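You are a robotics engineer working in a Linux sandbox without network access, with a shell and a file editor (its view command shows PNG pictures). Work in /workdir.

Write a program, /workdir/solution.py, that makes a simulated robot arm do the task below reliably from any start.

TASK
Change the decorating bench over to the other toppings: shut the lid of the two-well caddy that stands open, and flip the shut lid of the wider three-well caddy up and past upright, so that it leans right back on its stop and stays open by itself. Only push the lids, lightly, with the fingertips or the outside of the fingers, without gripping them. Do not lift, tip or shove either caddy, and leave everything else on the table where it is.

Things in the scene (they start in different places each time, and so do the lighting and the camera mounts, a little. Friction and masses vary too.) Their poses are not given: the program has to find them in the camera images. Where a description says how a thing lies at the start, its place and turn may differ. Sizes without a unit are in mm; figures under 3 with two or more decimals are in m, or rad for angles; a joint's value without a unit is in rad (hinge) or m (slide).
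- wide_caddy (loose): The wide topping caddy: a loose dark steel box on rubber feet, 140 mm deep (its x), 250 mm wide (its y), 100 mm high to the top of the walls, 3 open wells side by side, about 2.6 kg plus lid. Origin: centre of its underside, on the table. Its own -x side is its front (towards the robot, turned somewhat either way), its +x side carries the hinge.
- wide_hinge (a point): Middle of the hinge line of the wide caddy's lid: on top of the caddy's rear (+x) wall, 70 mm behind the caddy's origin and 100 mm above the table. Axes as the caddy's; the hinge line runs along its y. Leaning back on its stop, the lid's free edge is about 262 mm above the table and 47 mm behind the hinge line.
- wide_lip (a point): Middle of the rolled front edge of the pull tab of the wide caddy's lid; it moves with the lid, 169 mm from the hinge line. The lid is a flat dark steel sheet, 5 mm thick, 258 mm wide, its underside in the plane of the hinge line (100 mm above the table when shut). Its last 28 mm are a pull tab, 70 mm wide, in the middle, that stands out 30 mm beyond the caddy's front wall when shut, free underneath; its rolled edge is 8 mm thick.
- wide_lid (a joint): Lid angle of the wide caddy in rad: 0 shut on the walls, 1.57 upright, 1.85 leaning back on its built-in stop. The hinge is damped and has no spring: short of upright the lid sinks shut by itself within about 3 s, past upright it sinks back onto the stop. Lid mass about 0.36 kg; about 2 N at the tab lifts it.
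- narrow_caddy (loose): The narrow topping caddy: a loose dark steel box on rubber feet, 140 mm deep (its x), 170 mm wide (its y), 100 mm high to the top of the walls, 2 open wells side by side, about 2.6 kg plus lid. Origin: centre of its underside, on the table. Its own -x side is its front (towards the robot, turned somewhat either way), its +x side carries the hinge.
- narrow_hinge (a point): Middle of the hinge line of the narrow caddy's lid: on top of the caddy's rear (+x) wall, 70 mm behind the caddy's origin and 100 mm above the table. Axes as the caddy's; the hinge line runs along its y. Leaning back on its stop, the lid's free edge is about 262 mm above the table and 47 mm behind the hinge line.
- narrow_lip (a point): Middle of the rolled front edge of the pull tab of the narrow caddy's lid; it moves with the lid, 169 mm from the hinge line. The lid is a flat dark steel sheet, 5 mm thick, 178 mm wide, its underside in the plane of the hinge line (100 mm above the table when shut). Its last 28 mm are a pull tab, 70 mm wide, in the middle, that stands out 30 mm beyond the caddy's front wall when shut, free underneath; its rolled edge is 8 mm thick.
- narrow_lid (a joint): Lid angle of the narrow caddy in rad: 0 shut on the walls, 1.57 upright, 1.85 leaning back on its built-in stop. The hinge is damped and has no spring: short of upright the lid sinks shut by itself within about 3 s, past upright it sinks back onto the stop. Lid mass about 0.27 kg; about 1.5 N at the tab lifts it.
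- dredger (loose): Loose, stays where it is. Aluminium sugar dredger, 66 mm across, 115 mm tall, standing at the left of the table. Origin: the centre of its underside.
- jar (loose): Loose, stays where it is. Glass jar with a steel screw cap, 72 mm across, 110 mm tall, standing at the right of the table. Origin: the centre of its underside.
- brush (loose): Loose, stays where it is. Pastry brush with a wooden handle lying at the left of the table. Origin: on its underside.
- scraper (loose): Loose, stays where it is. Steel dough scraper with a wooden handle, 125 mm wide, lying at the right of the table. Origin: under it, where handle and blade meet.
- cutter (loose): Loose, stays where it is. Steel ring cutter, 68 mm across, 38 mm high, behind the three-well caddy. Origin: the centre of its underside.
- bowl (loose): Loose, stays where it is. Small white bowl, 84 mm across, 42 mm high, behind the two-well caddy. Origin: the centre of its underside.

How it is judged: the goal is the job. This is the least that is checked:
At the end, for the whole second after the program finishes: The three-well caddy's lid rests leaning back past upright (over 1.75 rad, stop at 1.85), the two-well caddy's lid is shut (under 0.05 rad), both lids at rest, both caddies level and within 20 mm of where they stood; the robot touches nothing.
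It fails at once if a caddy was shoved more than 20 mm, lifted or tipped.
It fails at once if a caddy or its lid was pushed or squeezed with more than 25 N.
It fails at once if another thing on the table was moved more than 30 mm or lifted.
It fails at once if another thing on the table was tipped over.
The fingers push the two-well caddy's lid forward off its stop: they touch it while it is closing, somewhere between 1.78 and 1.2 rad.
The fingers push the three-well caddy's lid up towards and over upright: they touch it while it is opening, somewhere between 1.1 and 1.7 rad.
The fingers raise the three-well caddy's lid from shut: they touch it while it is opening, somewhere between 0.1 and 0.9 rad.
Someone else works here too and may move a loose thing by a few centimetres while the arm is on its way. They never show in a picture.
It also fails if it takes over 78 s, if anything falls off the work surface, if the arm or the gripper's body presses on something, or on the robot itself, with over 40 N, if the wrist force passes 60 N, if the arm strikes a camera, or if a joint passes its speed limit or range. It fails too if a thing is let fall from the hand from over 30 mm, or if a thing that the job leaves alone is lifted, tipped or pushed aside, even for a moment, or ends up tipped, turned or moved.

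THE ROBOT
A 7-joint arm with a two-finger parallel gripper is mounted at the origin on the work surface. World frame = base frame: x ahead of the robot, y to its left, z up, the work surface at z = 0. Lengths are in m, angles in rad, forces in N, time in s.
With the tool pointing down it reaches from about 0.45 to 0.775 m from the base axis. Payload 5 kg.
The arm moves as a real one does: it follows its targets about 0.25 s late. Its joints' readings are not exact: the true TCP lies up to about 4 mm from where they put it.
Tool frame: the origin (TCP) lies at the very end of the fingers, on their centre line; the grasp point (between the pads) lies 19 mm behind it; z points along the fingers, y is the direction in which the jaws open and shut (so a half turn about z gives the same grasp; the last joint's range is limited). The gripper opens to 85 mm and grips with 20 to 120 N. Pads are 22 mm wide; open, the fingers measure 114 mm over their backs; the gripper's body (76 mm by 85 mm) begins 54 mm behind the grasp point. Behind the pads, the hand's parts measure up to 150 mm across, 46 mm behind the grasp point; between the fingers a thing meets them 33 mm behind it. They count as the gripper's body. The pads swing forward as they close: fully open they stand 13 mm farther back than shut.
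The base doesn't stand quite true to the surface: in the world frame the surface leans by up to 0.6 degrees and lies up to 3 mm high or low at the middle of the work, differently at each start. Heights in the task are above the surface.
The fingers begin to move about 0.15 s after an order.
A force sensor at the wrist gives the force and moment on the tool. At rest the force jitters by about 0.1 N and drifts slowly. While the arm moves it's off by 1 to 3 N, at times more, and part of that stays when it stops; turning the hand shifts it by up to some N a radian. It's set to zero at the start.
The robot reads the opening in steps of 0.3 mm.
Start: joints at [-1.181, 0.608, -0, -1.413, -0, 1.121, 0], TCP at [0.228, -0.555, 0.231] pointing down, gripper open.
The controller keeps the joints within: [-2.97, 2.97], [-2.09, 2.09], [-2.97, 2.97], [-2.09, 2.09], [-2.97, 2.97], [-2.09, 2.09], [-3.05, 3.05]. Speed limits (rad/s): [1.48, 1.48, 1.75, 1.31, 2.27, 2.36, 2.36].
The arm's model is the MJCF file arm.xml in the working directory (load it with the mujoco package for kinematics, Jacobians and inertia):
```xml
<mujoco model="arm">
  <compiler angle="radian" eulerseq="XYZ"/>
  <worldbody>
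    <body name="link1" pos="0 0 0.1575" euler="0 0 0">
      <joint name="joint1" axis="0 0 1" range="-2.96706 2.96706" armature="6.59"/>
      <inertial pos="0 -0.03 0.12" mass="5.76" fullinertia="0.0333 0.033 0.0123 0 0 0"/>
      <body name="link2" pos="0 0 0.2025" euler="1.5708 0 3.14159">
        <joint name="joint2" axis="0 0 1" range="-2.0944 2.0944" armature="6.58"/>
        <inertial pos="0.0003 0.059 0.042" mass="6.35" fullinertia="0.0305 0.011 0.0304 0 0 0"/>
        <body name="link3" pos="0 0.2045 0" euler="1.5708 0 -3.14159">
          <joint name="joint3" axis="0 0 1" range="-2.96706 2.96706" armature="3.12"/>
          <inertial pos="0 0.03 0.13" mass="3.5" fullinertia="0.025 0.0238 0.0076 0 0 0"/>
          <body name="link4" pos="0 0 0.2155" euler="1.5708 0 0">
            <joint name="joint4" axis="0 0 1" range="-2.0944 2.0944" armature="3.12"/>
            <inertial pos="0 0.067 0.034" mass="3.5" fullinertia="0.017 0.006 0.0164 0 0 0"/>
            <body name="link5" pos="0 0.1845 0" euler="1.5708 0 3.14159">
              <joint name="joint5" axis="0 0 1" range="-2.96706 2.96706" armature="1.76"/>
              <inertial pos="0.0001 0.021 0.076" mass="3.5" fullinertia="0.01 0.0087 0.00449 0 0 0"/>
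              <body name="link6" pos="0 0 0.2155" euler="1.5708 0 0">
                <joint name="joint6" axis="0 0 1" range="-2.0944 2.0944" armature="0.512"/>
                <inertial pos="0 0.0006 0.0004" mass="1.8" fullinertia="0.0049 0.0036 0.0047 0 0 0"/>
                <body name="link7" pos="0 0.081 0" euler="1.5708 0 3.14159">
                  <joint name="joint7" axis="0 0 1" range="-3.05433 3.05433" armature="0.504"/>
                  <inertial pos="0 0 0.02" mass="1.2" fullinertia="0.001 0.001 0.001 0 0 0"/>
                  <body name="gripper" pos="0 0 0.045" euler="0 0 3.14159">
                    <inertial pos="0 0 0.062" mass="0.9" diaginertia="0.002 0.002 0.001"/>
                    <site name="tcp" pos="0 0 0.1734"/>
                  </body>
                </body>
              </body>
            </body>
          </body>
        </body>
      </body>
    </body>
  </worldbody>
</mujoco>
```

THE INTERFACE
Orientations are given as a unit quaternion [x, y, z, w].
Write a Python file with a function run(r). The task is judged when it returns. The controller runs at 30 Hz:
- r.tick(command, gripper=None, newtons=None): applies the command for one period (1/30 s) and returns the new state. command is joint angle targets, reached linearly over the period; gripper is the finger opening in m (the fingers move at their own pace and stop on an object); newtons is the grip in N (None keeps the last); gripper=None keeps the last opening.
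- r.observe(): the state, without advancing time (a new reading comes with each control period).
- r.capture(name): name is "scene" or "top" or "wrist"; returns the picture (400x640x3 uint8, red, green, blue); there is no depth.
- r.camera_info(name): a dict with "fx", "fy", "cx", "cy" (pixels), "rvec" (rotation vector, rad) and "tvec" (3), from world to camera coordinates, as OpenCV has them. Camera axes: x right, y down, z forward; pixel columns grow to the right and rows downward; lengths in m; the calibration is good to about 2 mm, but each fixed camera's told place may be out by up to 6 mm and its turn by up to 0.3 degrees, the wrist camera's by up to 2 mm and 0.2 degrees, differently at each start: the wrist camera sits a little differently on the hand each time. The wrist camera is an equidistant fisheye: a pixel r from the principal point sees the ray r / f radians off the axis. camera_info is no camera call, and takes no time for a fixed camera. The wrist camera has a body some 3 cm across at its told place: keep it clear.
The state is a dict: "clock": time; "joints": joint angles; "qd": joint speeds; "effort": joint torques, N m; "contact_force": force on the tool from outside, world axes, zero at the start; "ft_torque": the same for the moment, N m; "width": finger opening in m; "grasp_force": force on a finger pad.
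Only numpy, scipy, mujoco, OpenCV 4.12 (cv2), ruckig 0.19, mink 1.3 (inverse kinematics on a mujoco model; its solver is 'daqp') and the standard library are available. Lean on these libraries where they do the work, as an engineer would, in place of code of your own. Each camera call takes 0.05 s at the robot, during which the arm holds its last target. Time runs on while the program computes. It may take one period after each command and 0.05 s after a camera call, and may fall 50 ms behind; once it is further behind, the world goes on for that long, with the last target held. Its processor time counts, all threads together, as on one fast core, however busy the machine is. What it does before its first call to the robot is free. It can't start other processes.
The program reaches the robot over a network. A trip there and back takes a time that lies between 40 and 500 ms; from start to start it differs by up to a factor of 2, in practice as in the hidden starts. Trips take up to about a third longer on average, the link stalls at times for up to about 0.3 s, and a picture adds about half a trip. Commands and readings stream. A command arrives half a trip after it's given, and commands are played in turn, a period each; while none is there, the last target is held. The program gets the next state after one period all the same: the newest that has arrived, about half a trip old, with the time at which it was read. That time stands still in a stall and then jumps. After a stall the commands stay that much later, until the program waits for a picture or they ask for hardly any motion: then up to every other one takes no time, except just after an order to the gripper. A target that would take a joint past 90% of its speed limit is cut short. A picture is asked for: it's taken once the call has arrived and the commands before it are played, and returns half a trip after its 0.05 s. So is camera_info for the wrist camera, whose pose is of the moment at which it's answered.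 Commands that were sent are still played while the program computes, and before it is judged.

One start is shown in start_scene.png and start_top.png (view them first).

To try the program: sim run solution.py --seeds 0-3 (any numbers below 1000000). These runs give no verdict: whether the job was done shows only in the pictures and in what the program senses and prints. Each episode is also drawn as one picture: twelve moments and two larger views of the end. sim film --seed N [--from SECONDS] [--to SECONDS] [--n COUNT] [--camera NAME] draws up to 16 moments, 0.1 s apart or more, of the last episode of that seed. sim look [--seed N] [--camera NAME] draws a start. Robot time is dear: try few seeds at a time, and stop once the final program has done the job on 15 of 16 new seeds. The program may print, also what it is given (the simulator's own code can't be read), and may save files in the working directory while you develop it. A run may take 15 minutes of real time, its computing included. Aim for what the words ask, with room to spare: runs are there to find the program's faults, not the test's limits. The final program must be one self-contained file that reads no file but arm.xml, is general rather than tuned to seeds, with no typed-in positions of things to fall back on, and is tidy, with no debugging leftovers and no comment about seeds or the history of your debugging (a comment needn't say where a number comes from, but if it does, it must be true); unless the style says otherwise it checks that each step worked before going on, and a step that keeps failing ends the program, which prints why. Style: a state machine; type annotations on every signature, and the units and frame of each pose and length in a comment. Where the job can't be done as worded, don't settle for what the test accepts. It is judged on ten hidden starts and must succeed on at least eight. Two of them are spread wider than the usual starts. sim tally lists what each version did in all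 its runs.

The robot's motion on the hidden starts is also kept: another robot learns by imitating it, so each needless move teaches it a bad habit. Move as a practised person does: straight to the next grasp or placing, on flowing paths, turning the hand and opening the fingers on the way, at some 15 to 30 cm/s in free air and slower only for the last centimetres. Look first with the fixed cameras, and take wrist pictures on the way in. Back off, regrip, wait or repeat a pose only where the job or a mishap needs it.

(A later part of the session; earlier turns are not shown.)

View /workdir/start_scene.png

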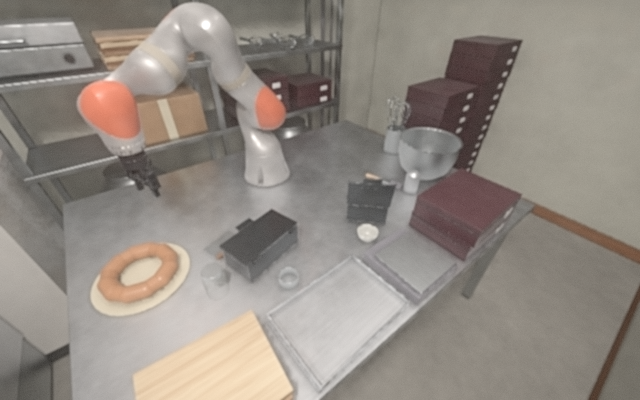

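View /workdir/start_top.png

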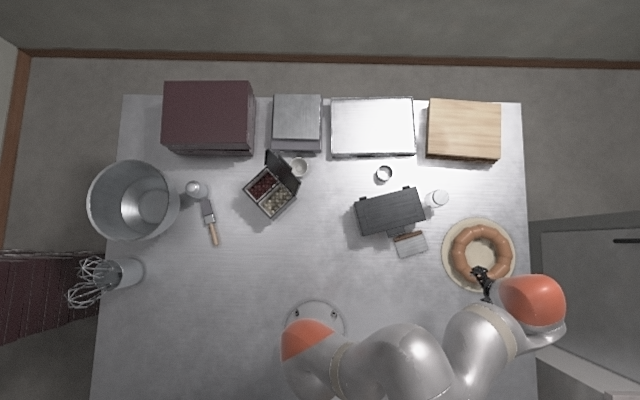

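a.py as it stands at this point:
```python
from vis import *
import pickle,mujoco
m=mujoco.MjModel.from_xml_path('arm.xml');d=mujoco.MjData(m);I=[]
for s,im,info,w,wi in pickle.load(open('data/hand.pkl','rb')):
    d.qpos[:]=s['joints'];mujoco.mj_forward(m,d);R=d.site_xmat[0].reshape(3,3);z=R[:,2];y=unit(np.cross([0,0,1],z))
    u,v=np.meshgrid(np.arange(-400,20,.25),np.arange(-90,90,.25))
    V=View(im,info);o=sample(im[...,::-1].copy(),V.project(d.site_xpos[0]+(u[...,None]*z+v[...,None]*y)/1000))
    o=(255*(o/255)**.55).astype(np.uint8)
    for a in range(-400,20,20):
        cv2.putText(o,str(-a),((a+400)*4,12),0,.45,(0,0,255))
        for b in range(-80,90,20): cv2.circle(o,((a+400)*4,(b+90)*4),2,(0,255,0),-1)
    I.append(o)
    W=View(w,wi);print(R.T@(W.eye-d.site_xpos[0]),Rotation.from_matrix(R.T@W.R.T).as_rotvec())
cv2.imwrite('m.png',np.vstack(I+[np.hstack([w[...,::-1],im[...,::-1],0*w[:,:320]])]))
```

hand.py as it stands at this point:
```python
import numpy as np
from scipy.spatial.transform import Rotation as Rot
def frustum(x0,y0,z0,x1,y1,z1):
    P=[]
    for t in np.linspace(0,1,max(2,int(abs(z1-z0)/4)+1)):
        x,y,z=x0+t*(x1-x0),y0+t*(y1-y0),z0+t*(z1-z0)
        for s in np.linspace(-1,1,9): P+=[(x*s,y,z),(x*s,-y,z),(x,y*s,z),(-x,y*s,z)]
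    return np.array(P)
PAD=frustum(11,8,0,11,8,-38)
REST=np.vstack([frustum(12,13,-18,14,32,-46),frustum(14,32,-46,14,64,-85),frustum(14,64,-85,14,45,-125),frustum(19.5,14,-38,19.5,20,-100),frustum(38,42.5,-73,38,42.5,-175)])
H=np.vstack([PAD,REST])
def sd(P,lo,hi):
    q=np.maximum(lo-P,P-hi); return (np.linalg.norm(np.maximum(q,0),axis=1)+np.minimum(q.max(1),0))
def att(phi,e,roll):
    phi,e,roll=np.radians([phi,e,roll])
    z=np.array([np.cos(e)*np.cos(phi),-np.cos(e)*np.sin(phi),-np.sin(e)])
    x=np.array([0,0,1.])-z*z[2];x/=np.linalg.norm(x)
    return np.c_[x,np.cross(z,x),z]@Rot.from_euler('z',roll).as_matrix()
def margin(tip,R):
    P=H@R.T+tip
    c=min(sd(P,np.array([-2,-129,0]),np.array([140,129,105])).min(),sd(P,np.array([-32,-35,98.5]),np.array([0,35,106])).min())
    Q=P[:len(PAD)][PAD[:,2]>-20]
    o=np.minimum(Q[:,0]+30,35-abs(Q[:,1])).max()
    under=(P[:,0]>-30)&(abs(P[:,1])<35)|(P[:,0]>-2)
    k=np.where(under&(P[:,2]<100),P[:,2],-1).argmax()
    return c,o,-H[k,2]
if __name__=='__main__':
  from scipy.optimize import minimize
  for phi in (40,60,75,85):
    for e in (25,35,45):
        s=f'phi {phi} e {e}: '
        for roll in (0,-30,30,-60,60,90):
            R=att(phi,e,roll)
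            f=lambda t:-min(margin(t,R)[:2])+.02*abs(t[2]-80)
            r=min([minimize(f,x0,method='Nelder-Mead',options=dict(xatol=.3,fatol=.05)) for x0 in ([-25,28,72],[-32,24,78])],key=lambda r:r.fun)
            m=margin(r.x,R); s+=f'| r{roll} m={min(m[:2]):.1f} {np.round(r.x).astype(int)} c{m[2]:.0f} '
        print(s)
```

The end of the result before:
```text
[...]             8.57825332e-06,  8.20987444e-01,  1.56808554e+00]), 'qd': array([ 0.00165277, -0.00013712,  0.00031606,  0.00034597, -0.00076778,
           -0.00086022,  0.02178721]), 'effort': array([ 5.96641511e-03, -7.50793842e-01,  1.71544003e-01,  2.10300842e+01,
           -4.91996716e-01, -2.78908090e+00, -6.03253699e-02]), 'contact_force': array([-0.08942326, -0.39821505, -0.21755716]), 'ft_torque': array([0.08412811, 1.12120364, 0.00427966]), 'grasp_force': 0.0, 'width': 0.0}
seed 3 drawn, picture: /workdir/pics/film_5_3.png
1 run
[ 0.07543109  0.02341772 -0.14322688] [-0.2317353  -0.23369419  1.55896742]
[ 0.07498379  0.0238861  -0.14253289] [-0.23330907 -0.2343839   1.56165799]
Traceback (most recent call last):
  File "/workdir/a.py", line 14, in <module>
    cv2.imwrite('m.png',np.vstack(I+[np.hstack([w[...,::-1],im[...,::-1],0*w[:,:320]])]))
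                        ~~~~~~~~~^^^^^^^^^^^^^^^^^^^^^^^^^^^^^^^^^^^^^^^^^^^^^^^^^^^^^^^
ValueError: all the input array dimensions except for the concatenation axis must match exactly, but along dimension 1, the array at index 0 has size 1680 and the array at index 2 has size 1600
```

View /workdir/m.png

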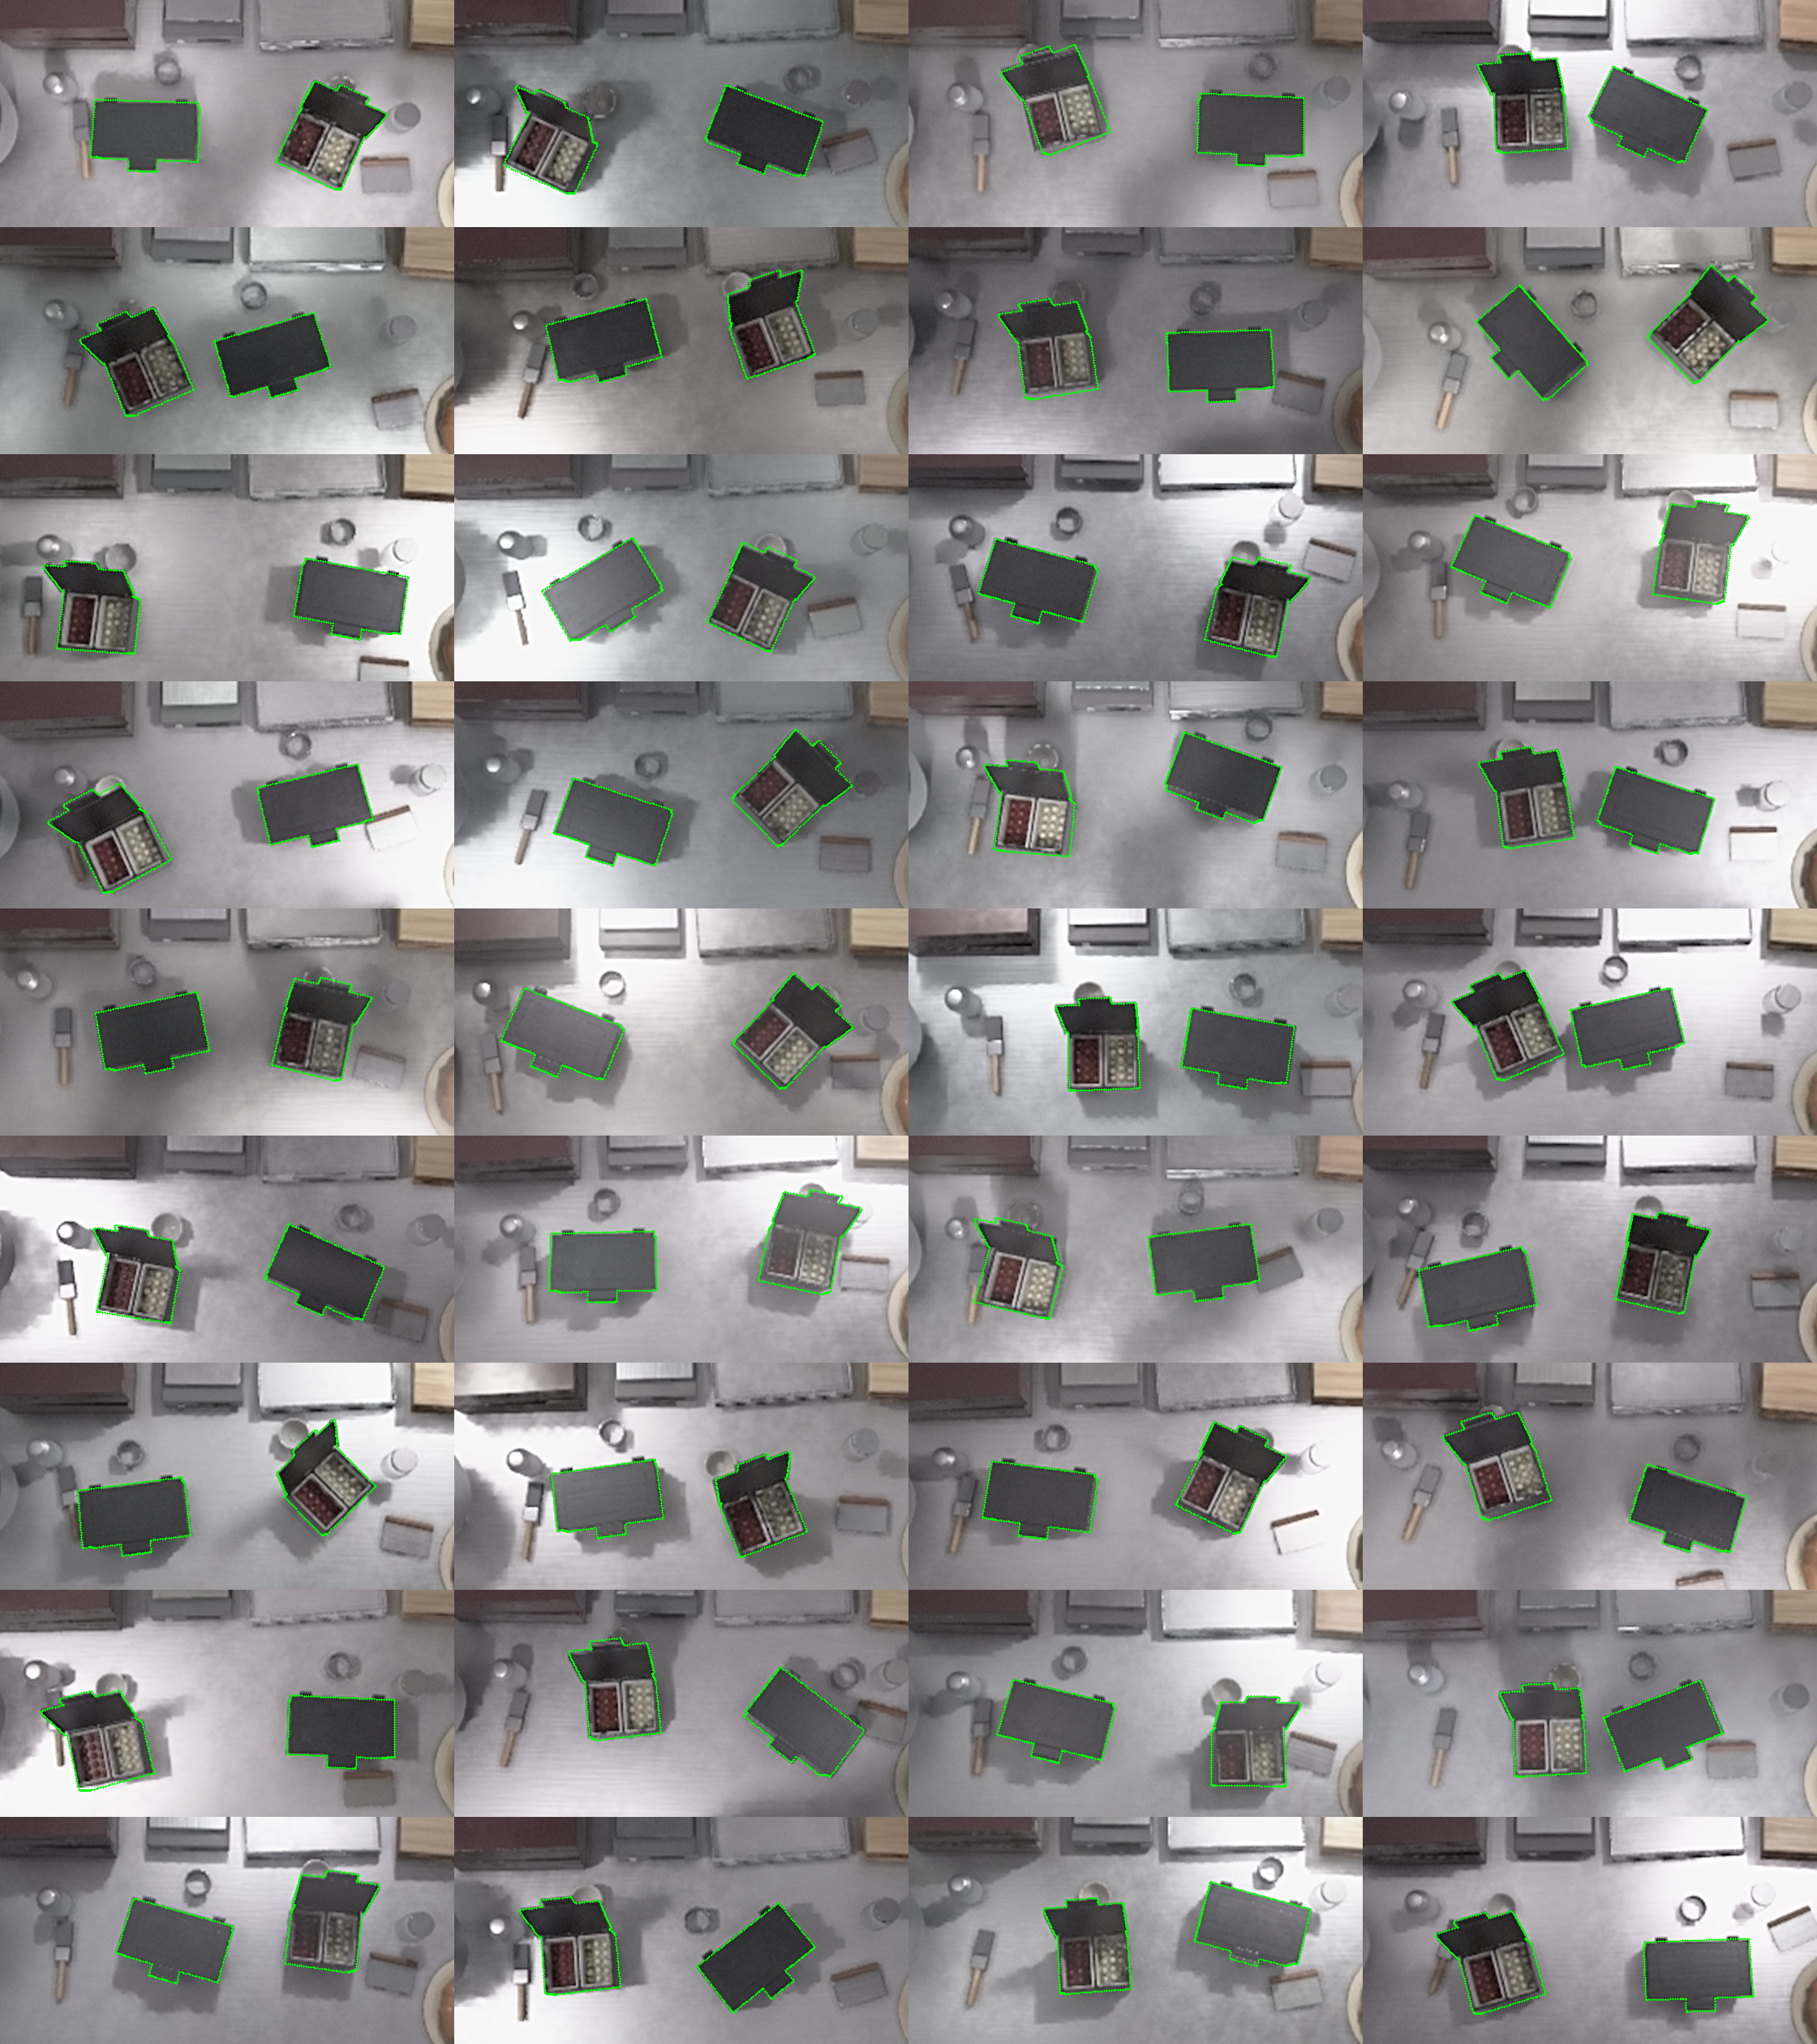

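```bash
cd /workdir; sed -i 's/w\[:,:320\]/w[:,:400]/' a.py; python a.py
```

View /workdir/m.png

```text
[ 0.07543109  0.02341772 -0.14322688] [-0.2317353  -0.23369419  1.55896742]
[ 0.07498379  0.0238861  -0.14253289] [-0.23330907 -0.2343839   1.56165799]
```

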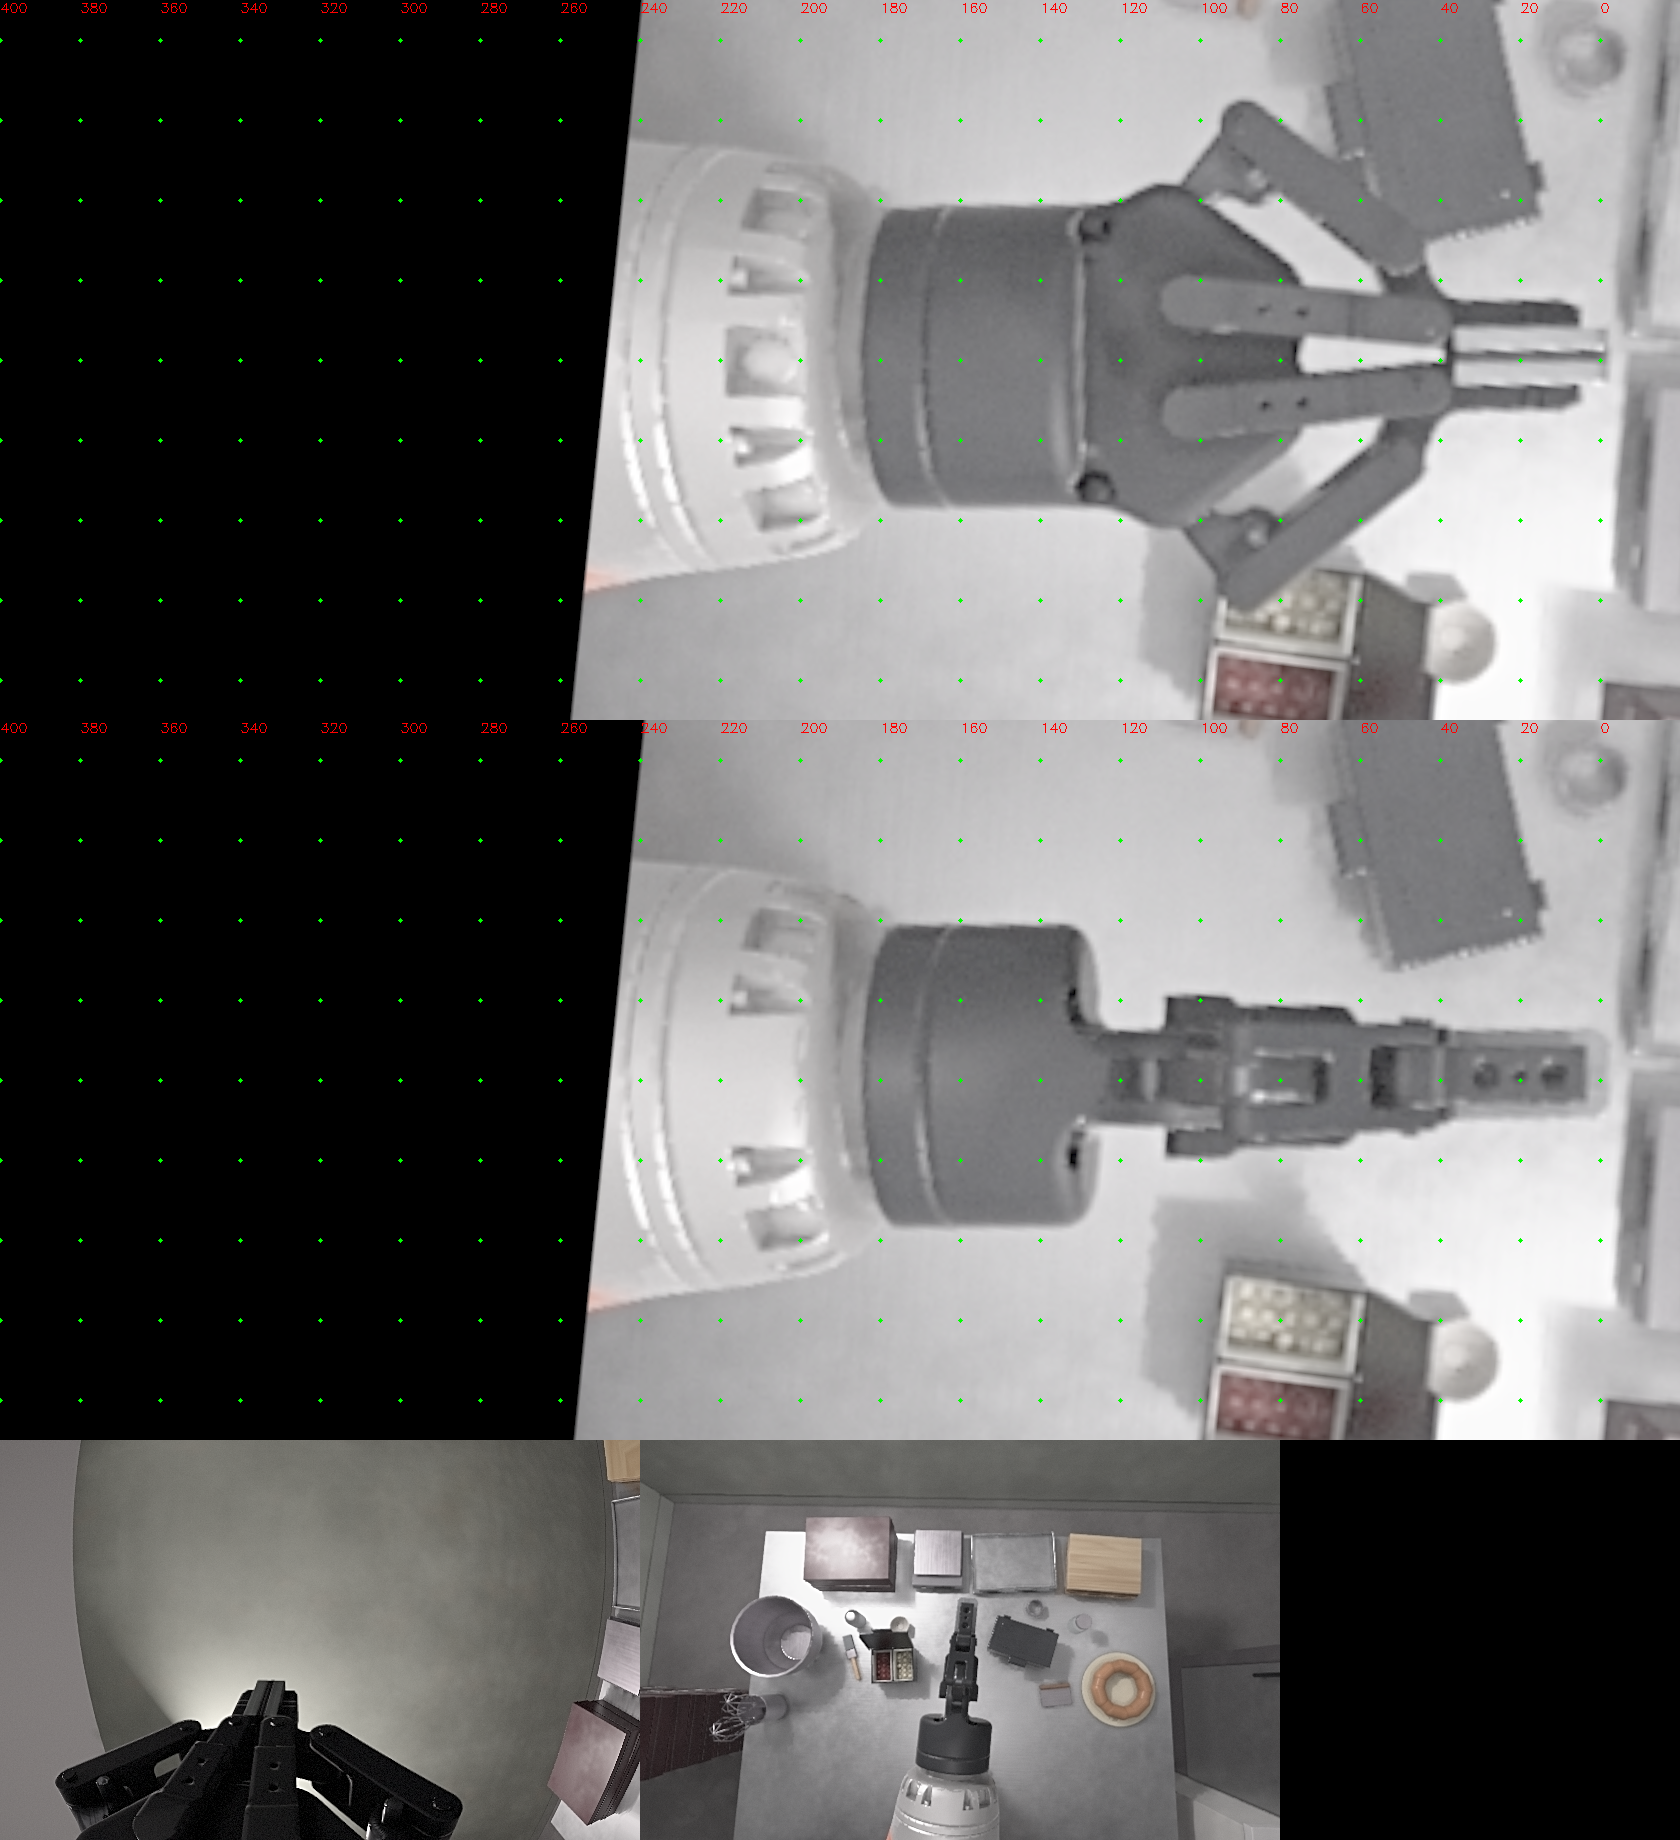

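```bash
cd /workdir; python - <<'E'
s=open('hand.py').read()
a=s.index('REST=');b=s.index('H=np')
s=s[:a]+'''def cyl(r0,z0,r1,z1): return np.array([((r0+t*(r1-r0))*np.cos(a),(r0+t*(r1-r0))*np.sin(a),z0+t*(z1-z0)) for t in np.linspace(0,1,8) for a in np.arange(16)*np.pi/8])
REST=np.vstack([frustum(7.5,13,-6,8,30,-46),frustum(12,30,-46,12,64,-88),frustum(12,64,-88,12,42,-115),frustum(15,14,-38,19.5,20,-110),frustum(12,22,-73,12,42.5,-108),cyl(14,-73,38,-128),cyl(38,-128,38,-180),cyl(48,-180,56,-240)])
'''+s[b:s.index("if __name__")]
s+='''if __name__=='__main__':
  for phi in (20,45,60,70,80):
    for e in (25,35):
        s=f'phi {phi} e {e}: '
        for roll in (0,-45,45,90):
            R=att(phi,e,roll)
            b=max((min(margin(np.array([x,y,66]),R)[:2]),x,y) for x in range(-40,-17,2) for y in range(8,34,3))
            m=margin(np.array([b[1],b[2],66]),R); s+=f'| r{roll} m={b[0]:.1f} {b[1:]} c{m[2]:.0f} '
        print(s)
'''
open('hand.py','w').write(s)
E
python hand.py
```

```text
phi 20 e 25: | r0 m=13.1 (-24, 14) c13 | r-45 m=9.6 (-26, 23) c10 | r45 m=10.4 (-20, 32) c17 | r90 m=6.9 (-30, 17) c6 
phi 20 e 35: | r0 m=10.7 (-28, 17) c13 | r-45 m=8.0 (-30, 26) c8 | r45 m=8.1 (-26, 32) c13 | r90 m=5.2 (-32, 20) c10 
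phi 45 e 25: | r0 m=12.3 (-26, 20) c17 | r-45 m=11.1 (-28, 14) c8 | r45 m=9.9 (-22, 29) c10 | r90 m=6.4 (-24, 32) c14 
phi 45 e 35: | r0 m=10.1 (-30, 23) c17 | r-45 m=9.0 (-30, 20) c13 | r45 m=8.8 (-24, 32) c17 | r90 m=4.9 (-36, 23) c6 
phi 60 e 25: | r0 m=9.9 (-28, 23) c17 | r-45 m=10.4 (-30, 17) c8 | r45 m=8.8 (-22, 32) c8 | r90 m=6.6 (-22, 32) c14 
phi 60 e 35: | r0 m=10.1 (-30, 26) c13 | r-45 m=8.4 (-32, 23) c13 | r45 m=8.2 (-22, 32) c10 | r90 m=4.7 (-30, 32) c14 
phi 70 e 25: | r0 m=1.1 (-36, 32) c4 | r-45 m=10.6 (-32, 20) c17 | r45 m=7.5 (-28, 26) c14 | r90 m=7.0 (-28, 29) c14 
phi 70 e 35: | r0 m=1.9 (-36, 32) c4 | r-45 m=8.3 (-34, 23) c17 | r45 m=5.8 (-28, 32) c10 | r90 m=4.9 (-30, 32) c14 
phi 80 e 25: | r0 m=-8.1 (-40, 32) c92 | r-45 m=3.2 (-40, 29) c4 | r45 m=5.8 (-36, 26) c14 | r90 m=7.5 (-30, 29) c14 
phi 80 e 35: | r0 m=-3.2 (-40, 32) c71 | r-45 m=2.2 (-40, 32) c4 | r45 m=4.5 (-32, 29) c18 | r90 m=5.6 (-36, 32) c10
```

```bash
cd /workdir; cat > solution.py <<'E'
"""Shut the two-well caddy's lid, then flip the three-well caddy's lid open.

The caddies are found by fitting their outline to the top picture, and each is
measured again with the wrist camera just before it is touched. Both lids are
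pushed at their tabs with the shut fingertips.

Units are m, rad, s and N unless a comment says px. Frames:
  world  the robot's base: x ahead, y left, z up
  caddy  centre of the underside: x towards the hinge, y along it, z up
  lid    middle of the hinge: x towards the lip, y along the hinge, z out of the lid's top
  tool   the TCP: z along the fingers, y along the jaws' travel, x towards the camera
"""
from dataclasses import dataclass, replace
from enum import Enum, auto
from typing import Any, Callable, Optional, Sequence

import cv2
import mink
import mujoco
import numpy as np
import ruckig
from numpy.typing import ArrayLike
from scipy.integrate import cumulative_trapezoid
from scipy.interpolate import BSpline
from scipy.ndimage import gaussian_filter1d
from scipy.optimize import least_squares
from scipy.spatial.transform import Rotation

Array = np.ndarray
Box = tuple[Array, Array, Array]  # centre (m, world), axes (columns, world), half sizes (m)
Pose = tuple[Array, Array]        # origin (m) and axes (columns), world unless noted
Outline = tuple[Array, Array]     # points (m, world) and their unit tangents
Knot = tuple[Array, float]        # control point of a path: joints (rad), TCP speed (m/s)

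# The caddies (m, caddy frame) and their lids (m, lid frame).
HALF_DEPTH = 0.070
WIDE_HALF_WIDTH = 0.125
NARROW_HALF_WIDTH = 0.085
HEIGHT = 0.100
FEET = 0.004
SHEET_LENGTH = 0.142
SHEET_THICKNESS = 0.005
SHEET_OVERHANG = 0.004
TAB_END = 0.173
TAB_HALF_WIDTH = 0.035
SHUT, UPRIGHT, ON_STOP = 0.0, 1.57, 1.85  # lid angles, rad

# The arm.
PERIOD = 1 / 30                                                            # s
JOINT_SPEEDS = 0.6 * np.array([1.48, 1.48, 1.75, 1.31, 2.27, 2.36, 2.36])  # rad/s, as used
SHOULDER = np.array([0.0, 0.0, 0.36])                                      # m, world
HAND_LENGTH = 0.2994                     # m, from the wrist centre to the TCP
NEAR_REACH, FAR_REACH = 0.42, 0.78       # m, usable span from shoulder to wrist centre
HAND_SPHERES = ((0.02, 0.02), (0.05, 0.035), (0.09, 0.065), (0.15, 0.045),
                (0.21, 0.06), (0.30, 0.085))  # m: distance behind the TCP, radius
LINK_RADIUS = 0.10                       # m, generous, for masking the arm in pictures
FINGERS_IN_VIEW = np.array([             # px, the shut gripper in the wrist picture
    [45, 400], [45, 325], [180, 268], [222, 268], [242, 230], [305, 230], [312, 274],
    [340, 276], [475, 352], [475, 400]], np.int32)
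UP = np.array([0.0, 0.0, 1.0])

# The motion.
FREE_SPEED, PUSH_SPEED, TOUCH_SPEED = 0.28, 0.14, 0.06  # m/s at the TCP
BEND_ACCELERATION = 0.7                  # m/s^2 at the TCP in bends
RAMP_TIME = 0.3                          # s, to get up to speed
SETTLE_TICKS = 6                         # the arm catches up before a wrist picture
GRIP = 20.0                              # N, the least; the fingers shut on nothing
FORCE_LIMIT = 10.0                       # N, more than a free lid can push back
OVER_LIDS = 0.31                         # m, world z of a TCP that clears an open lid
MAX_FAILURES = 3                         # of any one step

# Least share of a visible outline that must lie on picture edges for a fit to count.
MIN_SUPPORT = 0.45


class JobFailed(Exception):
    """The job cannot go on; the message says why."""


def unit(vectors: Array) -> Array:
    return vectors / (np.linalg.norm(vectors, axis=-1, keepdims=True) + 1e-12)


def turn(axis: Array, angle: float) -> Array:
    """Rotation matrix of `angle` (rad) about the unit vector `axis`."""
    return Rotation.from_rotvec(axis * angle).as_matrix()


# ---------------------------------------------------------------- the caddy model

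@dataclass(frozen=True)
class Caddy:
    half_width: float  # m, along the caddy's y
    lid: float         # rad
    pose: Array        # x, y, z (m) and yaw (rad), world

    def axes(self) -> Array:
        c, s = np.cos(self.pose[3]), np.sin(self.pose[3])
        return np.array([[c, -s, 0.0], [s, c, 0.0], [0.0, 0.0, 1.0]])

    def lid_axes(self, angle: float) -> Array:
        c, s = np.cos(angle), np.sin(angle)
        return self.axes() @ np.array([[-c, 0.0, s], [0.0, 1.0, 0.0], [s, 0.0, c]])

    def point(self, local: ArrayLike) -> Array:
        """Caddy frame to world (m)."""
        return self.pose[:3] + np.asarray(local) @ self.axes().T

    def lid_point(self, angle: float, local: ArrayLike) -> Array:
        """Frame of the lid at `angle` (rad) to world (m)."""
        return self.point([HALF_DEPTH, 0, HEIGHT]) + np.asarray(local) @ self.lid_axes(angle).T

    def boxes(self) -> list[Box]:
        """The body, the lid's sheet and its tab."""
        boxes = [(self.point([0, 0, (HEIGHT + FEET) / 2]), self.axes(),
                  np.array([HALF_DEPTH, self.half_width, (HEIGHT - FEET) / 2]))]
        for start, end, half_width in ((0.0, SHEET_LENGTH, self.half_width + SHEET_OVERHANG),
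                                       (SHEET_LENGTH, TAB_END, TAB_HALF_WIDTH)):
            boxes.append((self.lid_point(self.lid, [(start + end) / 2, 0, SHEET_THICKNESS / 2]),
                          self.lid_axes(self.lid),
                          np.array([(end - start) / 2, half_width, SHEET_THICKNESS / 2])))
        return boxes

    def distance(self, points: Array) -> Array:
        """Distance (m) of each point (m, world) from the caddy."""
        return np.min([np.linalg.norm(np.maximum(abs((points - centre) @ axes) - half, 0), axis=-1)
                       for centre, axes, half in self.boxes()], axis=0)

    def outline(self, eye: Array, spacing: float) -> Outline:
        """The silhouette seen from `eye` (m, world), a point every `spacing` (m).

        The tangents all run the same way round it, which tells inside from outside.
        """
        boxes = self.boxes()
        points, tangents = [], []
        for centre, axes, half in boxes:
            for k in range(3):
                count = round(2 * half[k] / spacing)
                along = [(2 * i + 1) / count - 1 for i in range(count)]
                cube = [(t, a, b) for t in along for a in (-1, 1) for b in (-1, 1)]
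                points.append(centre + np.roll(np.reshape(cube, (-1, 3)), k, 1) * half @ axes.T)
                tangents.append(np.tile(axes[:, k], (len(cube), 1)))
        points, tangents = np.vstack(points), np.vstack(tangents)

        # An edge is on the silhouette if a ray just beside it hits the caddy on one side only.
        aside = 3e-4 * unit(np.cross(tangents, points - eye))
        rays = np.stack([points + aside, points - aside]) - eye
        hits = np.zeros(rays.shape[:2], bool)
        for centre, axes, half in boxes:
            origin, direction = (eye - centre) @ axes, rays @ axes + 1e-12
            a, b = (-half - origin) / direction, (half - origin) / direction
            hits |= np.minimum(a, b).max(-1) < np.maximum(a, b).min(-1)
        tangents[hits[0]] *= -1
        keep = hits[0] != hits[1]
        return points[keep], tangents[keep]


# ---------------------------------------------------------------- seeing

def camera_pose(info: dict[str, Any]) -> Pose:
    axes = Rotation.from_rotvec(info["rvec"]).as_matrix().T
    return -axes @ info["tvec"], axes


def sample(image: Array, pixels: Array) -> Array:
    """Values of `image` at a two-dimensional array of places (px)."""
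    return cv2.remap(image, pixels.astype(np.float32), None, cv2.INTER_LINEAR)


class View:
    """One calibrated picture, in which a caddy shows darker than what is behind it."""

    def __init__(self, image: Array, info: dict[str, Any], pose: Pose, on_wrist: bool) -> None:
        self.eye, self.axes = pose
        self.focal = np.array([info["fx"], info["fy"]])   # px
        self.centre = np.array([info["cx"], info["cy"]])  # px
        self.on_wrist = on_wrist
        self.shade = np.log(cv2.cvtColor(image, cv2.COLOR_RGB2GRAY).astype(np.float32) + 20)
        self.clear = np.zeros(self.shade.shape, np.uint8)  # 1 where the robot hides nothing
        self.clear[3:-3, 3:-3] = 1
        if on_wrist:
            cv2.fillPoly(self.clear, [FINGERS_IN_VIEW], 0)

    def hide(self, centre: Array, radius: float) -> None:
        """Ignore what lies behind a sphere (m, world)."""
        size = radius * self.focal[0] / ((centre - self.eye) @ self.axes[:, 2])
        cv2.circle(self.clear, self.project(centre).astype(int).tolist(), int(abs(size)), 0, -1)

    def project(self, points: Array) -> Array:
        """World (m) to picture (px)."""
        local = (points - self.eye) @ self.axes
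        if self.on_wrist:
            off_axis = np.hypot(local[..., 0], local[..., 1]) + 1e-9
            scale = np.arctan2(off_axis, local[..., 2]) / off_axis
        else:
            scale = 1 / local[..., 2]
        return local[..., :2] * scale[..., None] * self.focal + self.centre

    def normals(self, outline: Outline) -> Array:
        """Outward unit normals of an outline, in the picture."""
        points, tangents = outline
        return unit(self.project(points + 1e-3 * tangents) - self.project(points))[:, ::-1] * [1, -1]

    def search(self, guesses: Sequence[Caddy], span: tuple[float, float], step: float) -> list[Caddy]:
        """Slide each guess to its best place within +-span (m, world x and y); best first."""
        blur = 0.5 * step * self.focal[0] / np.linalg.norm(guesses[0].pose[:3] - self.eye)  # px
        smooth = cv2.GaussianBlur(self.shade, (0, 0), blur)
        dx, dy = cv2.Sobel(smooth, -1, 1, 0), cv2.Sobel(smooth, -1, 0, 1)
        weight = self.clear / (cv2.magnitude(dx, dy) + np.float32(0.3 / blur))
        directions = cv2.merge([dx * weight, dy * weight])
        xs, ys = (np.arange(-s, s + step / 2, step) for s in span)
        shifts = np.stack(np.meshgrid(xs, ys, 0.0, 0.0), -1).reshape(-1, 4)
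        found = []
        for guess in guesses:
            outline = guess.outline(self.eye, 0.02)
            seen = sample(directions, self.project(outline[0] + shifts[:, None, :3]))
            scores = np.einsum("ijk,jk->i", seen, self.normals(outline)) / len(outline[0])
            found.append((scores.max(), replace(guess, pose=guess.pose + shifts[scores.argmax()])))
        return [caddy for _, caddy in sorted(found, key=lambda item: -item[0])]

    def edges(self, outline: Outline, reach: float) -> tuple[Array, Array]:
        """Look up to `reach` (px) across each outline point for a dark-to-light edge.

        Returns its outward offset (px, NaN if there is none) and whether the place is visible.
        """
        normals = self.normals(outline)[:, None]
        steps = np.arange(-reach - 1, reach + 1.01, 0.5)
        lines = self.project(outline[0])[:, None] + steps[:, None] * normals
        along = normals[..., ::-1] * [-1.5, 1.5]
        profiles = sum(sample(self.shade, lines + k * along) for k in (-1, 0, 1)) / 3
        rise, steps = profiles[:, 4:] - profiles[:, :-4], steps[2:-2]
        best = (rise * (1 - 0.4 * (steps / reach) ** 2))[:, 1:-1].argmax(1) + 1
        before, peak, after = (rise[np.arange(len(rise)), best + k] for k in (-1, 0, 1))
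        offsets = steps[best] + 0.25 * (after - before) / np.maximum(2 * peak - before - after, 1e-6)
        visible = sample(self.clear, lines).all(1)
        offsets[~visible | (peak < np.maximum(0.05, np.maximum(before, after)))] = np.nan
        return offsets, visible

    def support(self, caddy: Caddy) -> float:
        """Share of the visible outline that lies on edges; low if most of it is hidden."""
        offsets, visible = self.edges(caddy.outline(self.eye, 0.006), 3.0)
        tolerance = 1.5 if self.on_wrist else 1.0  # px
        return float((abs(offsets) < tolerance).sum() / max(visible.sum(), len(visible) / 2))

    def snap(self, caddy: Caddy, reach: float) -> Caddy:
        """Move the caddy so that its outline meets the edges within `reach` (px)."""
        outline = caddy.outline(self.eye, 0.006)
        offsets, _ = self.edges(outline, reach)
        found = ~np.isnan(offsets)
        points, normals = outline[0][found], self.normals(outline)[found]
        targets = self.project(points) + offsets[found, None] * normals
        local = (points - caddy.pose[:3]) @ caddy.axes()
        height_scale = 1.0 if self.on_wrist else 0.0  # only a close view can tell the height

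        def moved(change: Array) -> Caddy:
            return replace(caddy, pose=caddy.pose + change * [1, 1, height_scale, 10])

        def misfit(change: Array) -> Array:
            gaps = ((self.project(moved(change).point(local)) - targets) * normals).sum(1)
            return np.append(gaps, 50 * change)

        return moved(least_squares(misfit, np.zeros(4), loss="cauchy", f_scale=reach / 4, max_nfev=6).x)

    def fit(self, starts: Sequence[Caddy]) -> tuple[float, Caddy]:
        """Refine each rough placing; return the best support and its caddy."""
        fits = []
        for caddy in starts:
            for reach in (10.0, 6.0, 3.0, 3.0) if self.on_wrist else (4.0, 2.5, 2.0):  # px
                caddy = self.snap(caddy, reach)
            fits.append((self.support(caddy), caddy))
        return max(fits, key=lambda item: item[0])

    def find(self, half_width: float, lid: float) -> tuple[float, Caddy]:
        """Search the arm's whole work area, x 0.33..0.69 and y -0.45..0.45 (m, world)."""
        guesses = [Caddy(half_width, lid, np.array([0.51, y, 0.0, yaw]))
                   for y in np.linspace(-0.36, 0.36, 5) for yaw in np.linspace(-1.26, 1.26, 19)]
        return self.fit(self.search(guesses, (0.18, 0.09), 0.012)[:4])

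    def refind(self, caddy: Caddy) -> tuple[float, Caddy]:
        """Search round where the caddy was last seen: someone may have moved it since."""
        guesses = [replace(caddy, pose=caddy.pose + [0, 0, 0, yaw]) for yaw in np.linspace(-0.32, 0.32, 9)]
        return self.fit(self.search(guesses, (0.072, 0.072), 0.008)[:2] + [caddy])


# ---------------------------------------------------------------- moving

def wrist_reach(pose: Pose) -> float:
    """Distance (m) from the shoulder to the wrist centre for a tool pose."""
    return float(np.linalg.norm(pose[0] - HAND_LENGTH * pose[1][:, 2] - SHOULDER))


class Arm:
    """Kinematics, smooth paths and pictures."""

    def __init__(self, robot: Any) -> None:
        self.model = mujoco.MjModel.from_xml_path("arm.xml")
        self.data = mujoco.MjData(self.model)
        self.configuration = mink.Configuration(self.model)
        self.tool_task = mink.FrameTask("tcp", "site", position_cost=1.0, orientation_cost=0.3)
        self.elbow_up = mink.PostureTask(self.model, cost=[0, 0, 0.1, 0, 0, 0, 0])
        self.elbow_up.set_target(np.zeros(7))
        self.limits = [mink.ConfigurationLimit(self.model, min_distance_from_limits=0.02)]

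        self.robot = robot
        self.target = np.array(robot.observe()["joints"])  # rad, the last command
        self.wrist_info = robot.camera_info("wrist")
        (tcp, tool), (eye, axes) = self.pose(self.target), camera_pose(self.wrist_info)
        self.camera_mount: Pose = (tool.T @ (eye - tcp), tool.T @ axes)  # m, tool frame

    def pose(self, joints: Array) -> Pose:
        """The tool's pose at `joints` (rad)."""
        self.data.qpos[:] = joints
        mujoco.mj_kinematics(self.model, self.data)
        site = self.data.site("tcp")
        return site.xpos.copy(), site.xmat.reshape(3, 3).copy()

    def solve(self, pose: Pose, near: Array) -> Array:
        """Joints (rad) that put the tool at `pose`, found from the joints `near`."""
        self.configuration.update(near)
        self.tool_task.set_target(
            mink.SE3.from_rotation_and_translation(mink.SO3.from_matrix(pose[1]), pose[0]))
        for _ in range(40):
            step = mink.solve_ik(self.configuration, [self.tool_task, self.elbow_up], 1.0, "daqp",
                                 damping=1e-5, limits=self.limits)
            size = abs(step).max()
            self.configuration.integrate_inplace(step, 0.3 / max(size, 0.3))
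            if size < 2e-3:
                break
        if np.linalg.norm(self.tool_task.compute_error(self.configuration) * self.tool_task.cost) > 0.004:
            raise JobFailed(f"the arm cannot reach {np.round(pose[0], 3)}")
        return self.configuration.q

    def knots(self, stroke: Sequence[tuple[Array, float]], axes: Array) -> list[Knot]:
        """Knots for TCP points (m, world) with their speeds (m/s), the tool keeping `axes`."""
        knots, joints = [], self.target
        for point, speed in stroke:
            joints = self.solve((point, axes), joints)
            knots.append((joints, speed))
        return knots

    def travel(self, start: Array, goal: Pose, heights: tuple[float, float]) -> list[Knot]:
        """Knots of a free-air swing from the joints `start`, by way of two heights (m, world z)."""
        end = self.solve(goal, start)
        knots = []
        for share, height in zip((0.25, 0.7), heights):
            joints = start + share * (end - start)
            point, axes = self.pose(joints)
            point[2] = height
            while wrist_reach((point, axes)) < NEAR_REACH:
                point[:2] *= 1.01
            while wrist_reach((point, axes)) > FAR_REACH:
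                point[:2] *= 0.99
            knots.append((self.solve((point, axes), joints), FREE_SPEED))
        return knots + [(end, FREE_SPEED)]

    def schedule(self, knots: Sequence[Knot]) -> Array:
        """Joint targets (rad), one a period, along the B-spline from the last target on."""
        controls = np.array([[*joints, speed] for joints, speed in [(self.target, knots[0][1]), *knots]])
        spans = len(controls) - 3
        spline = BSpline(np.pad(np.arange(spans + 1.0), 3, "edge"), controls, 3)
        s = np.linspace(0, spans, 400)
        path = spline(s)
        slope = np.gradient([self.pose(joints)[0] for joints in path[:, :7]], s, axis=0)
        bend = np.gradient(slope, s, axis=0)
        pace = np.max([np.linalg.norm(slope, axis=1) / path[:, 7],
                       np.sqrt(np.linalg.norm(bend, axis=1) / BEND_ACCELERATION),
                       (abs(spline(s, 1)[:, :7]) / JOINT_SPEEDS).max(1)], axis=0)
        cruise = cumulative_trapezoid(gaussian_filter1d(pace, 3, mode="nearest"), s, initial=0)  # s

        # Ruckig eases the cruising clock in and out.
        request, clock = ruckig.InputParameter(1), ruckig.Trajectory(1)
        request.current_position, request.target_position = [0.0], [cruise[-1]]
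        request.max_velocity, request.max_acceleration = [1.0], [1 / RAMP_TIME]
        request.max_jerk = [2 / RAMP_TIME ** 2]
        ruckig.Ruckig(1).calculate(request, clock)
        eased = [clock.at_time(t)[0][0] for t in np.arange(PERIOD, clock.duration + PERIOD, PERIOD)]
        return spline(np.interp(eased, cruise, s))[:, :7]

    def command(self, joints: Array) -> Array:
        """Send one target with the fingers shut; returns the force on the tool (N, world)."""
        self.target = joints
        return np.array(self.robot.tick(joints, gripper=0.0, newtons=GRIP)["contact_force"])

    def follow(self, knots: Sequence[Knot]) -> bool:
        """Move along the knots. If something resists, go back the same way and return False."""
        targets = self.schedule(knots)
        unloaded = np.array(self.robot.observe()["contact_force"])
        for count, joints in enumerate(targets):
            if np.linalg.norm(self.command(joints) - unloaded) > FORCE_LIMIT:
                for back in targets[:count][::-1]:
                    self.command(back)
                return False
        return True

    def hold(self, ticks: int) -> None:
        for _ in range(ticks):
            self.command(self.target)

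    def wrist_view(self) -> View:
        image = self.robot.capture("wrist")
        tcp, tool = self.pose(self.robot.observe()["joints"])
        eye, axes = self.camera_mount
        return View(image, self.wrist_info, (tcp + tool @ eye, tool @ axes), on_wrist=True)

    def fixed_view(self, name: str) -> View:
        """A fixed camera's picture, with the arm masked out."""
        image, info = self.robot.capture(name), self.robot.camera_info(name)
        view = View(image, info, camera_pose(info), on_wrist=False)
        tcp, tool = self.pose(self.robot.observe()["joints"])
        for behind, radius in HAND_SPHERES:
            view.hide(tcp - behind * tool[:, 2], radius)
        elbow, wrist = self.data.body("link4").xpos, self.data.body("link6").xpos
        for centre in (*np.linspace(SHOULDER, elbow, 6), *np.linspace(elbow, wrist, 6)):
            view.hide(centre, LINK_RADIUS)
        return view


# ---------------------------------------------------------------- the two strokes

@dataclass(frozen=True)
class Shutting:
    """Fingers down behind the open lid's tab, then drawn forward until the lid sinks away."""
    caddy: Caddy
    camera_side: float  # +1 or -1: the camera rides towards the caddy's +y or -y

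    def standoff(self) -> Pose:
        """Above and behind the tab, the hand leaning outward only as far as the reach demands."""
        point = self.caddy.point([0.155, 0, OVER_LIDS])
        x = self.camera_side * self.caddy.axes()[:, 1]
        axes = np.column_stack([x, np.cross(-UP, x), -UP])
        for _ in range(30):
            if wrist_reach((point, axes)) > FAR_REACH:
                axes = turn(unit(np.cross(point, UP)), 0.02) @ axes
        return point, axes

    def stroke(self) -> list[tuple[Array, float]]:
        """TCP points (m, world) and speeds (m/s)."""
        # m, caddy x and z. The tip rises a little faster than the lip, so friction cannot jam it.
        profile = ((0.170, 0.270, FREE_SPEED), (0.172, 0.228, PUSH_SPEED), (0.145, 0.236, TOUCH_SPEED),
                   (0.122, 0.244, TOUCH_SPEED), (0.090, 0.250, PUSH_SPEED), (0.050, 0.251, PUSH_SPEED),
                   (0.005, 0.253, PUSH_SPEED))
        return [(self.caddy.point([x, 0, z]), speed) for x, z, speed in profile]


@dataclass(frozen=True)
class Opening:
    """Fingers slanted in under the shut lid's tab, then carried round the hinge with it."""
    caddy: Caddy
    swing: float  # rad, how far the hand is swung from the caddy's front towards its +y side
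    slant: float  # rad, how far the fingers point below level

    @staticmethod
    def choose(caddy: Caddy, neighbour: Caddy, swings: Array) -> "Opening":
        """The most head-on approach that the elbow can fold for and that clears the neighbour."""
        options = [Opening(caddy, swing, slant) for slant in (0.44, 0.53, 0.62) for swing in swings]
        return min(options, key=lambda option: option.cost(replace(neighbour, lid=SHUT)))

    def cost(self, neighbour: Caddy) -> float:
        tip, axes = self.caddy.point(self.under_tab()), self.axes()
        behind, radii = np.transpose(HAND_SPHERES)
        room = (neighbour.distance(tip - np.outer(behind, axes[:, 2])) - radii).min()  # m
        slack = wrist_reach((tip + 0.04 * UP, axes)) - NEAR_REACH  # m, least early in the lift
        return (abs(self.swing) + 10 * max(abs(self.swing) - 1.05, 0) + self.slant
                + 20 * max(0.02 - slack, 0) + 1000 * max(-slack, 0)
                + 20 * max(0.04 - room, 0) + 300 * max(0.015 - room, 0))

    def axes(self) -> Array:
        """Tool axes (world). Swung far aside, the hand rolls to keep its linkage off the wall."""
        roll = np.sign(self.swing) * np.interp(abs(self.swing), (0.85, 1.2, 1.4), (0.0, 0.8, 1.2))
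        angles = [-self.swing, np.pi / 2 + self.slant, np.pi - roll]
        return self.caddy.axes() @ Rotation.from_euler("ZYZ", angles).as_matrix()

    def under_tab(self) -> Array:
        """TCP (m, caddy) below the tab, about equally far from missing it and from the wall."""
        from_wall = np.interp(abs(self.swing), (0.35, 1.2), (0.022, 0.030))
        return np.array([-HALF_DEPTH - from_wall, np.interp(self.swing, (-0.9, 0.9), (-0.019, 0.019)), 0.068])

    def backed_off(self, distance: float, rise: float) -> Array:
        """TCP (m, world) drawn back and up (m) from under the tab, slantwise away from the wall."""
        heading = 0.7 * self.swing
        return self.caddy.point(self.under_tab() + [-distance * np.cos(heading), distance * np.sin(heading), rise])

    def standoff(self) -> Pose:
        """Short of the tab and above a shut lid's top, turned aside if the reach demands."""
        point, axes = self.backed_off(0.07, 0.065), self.axes()
        outward = np.sign(np.cross(point, axes[:, 2])[2])
        for _ in range(40):
            if wrist_reach((point, axes)) < NEAR_REACH:
                axes = turn(UP, 0.02 * outward) @ axes
        return point, axes

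    def stroke(self) -> list[tuple[Array, float]]:
        """TCP points (m, world) and speeds (m/s)."""
        x, y, z = self.under_tab()
        stroke = [(self.backed_off(0.05, 0.01), FREE_SPEED), (self.backed_off(0.02, 0.0), TOUCH_SPEED),
                  (self.backed_off(0.0, -0.003), TOUCH_SPEED)]
        for angle in np.r_[-0.04, 0.05, np.linspace(0.18, 1.74, 11), 1.74]:
            # m, lid x and z: once clear of the wall the tip slides deeper under the tab.
            radius = np.interp(angle, (0.3, 1.3), (HALF_DEPTH - x, 0.150))
            below = np.interp(angle, (0.3, 1.7), (0.018, 0.009))
            speed = np.interp(angle, (0.05, 0.35), (TOUCH_SPEED, PUSH_SPEED))
            stroke.append((self.caddy.lid_point(angle, [radius, y, -below]), speed))
        # The lid is left past upright but short of its stop, and sinks back by itself.
        away = self.caddy.axes() @ [-0.04, 0.0, 0.005]
        return stroke + [(stroke[-1][0] + away, FREE_SPEED)]
E
echo
```

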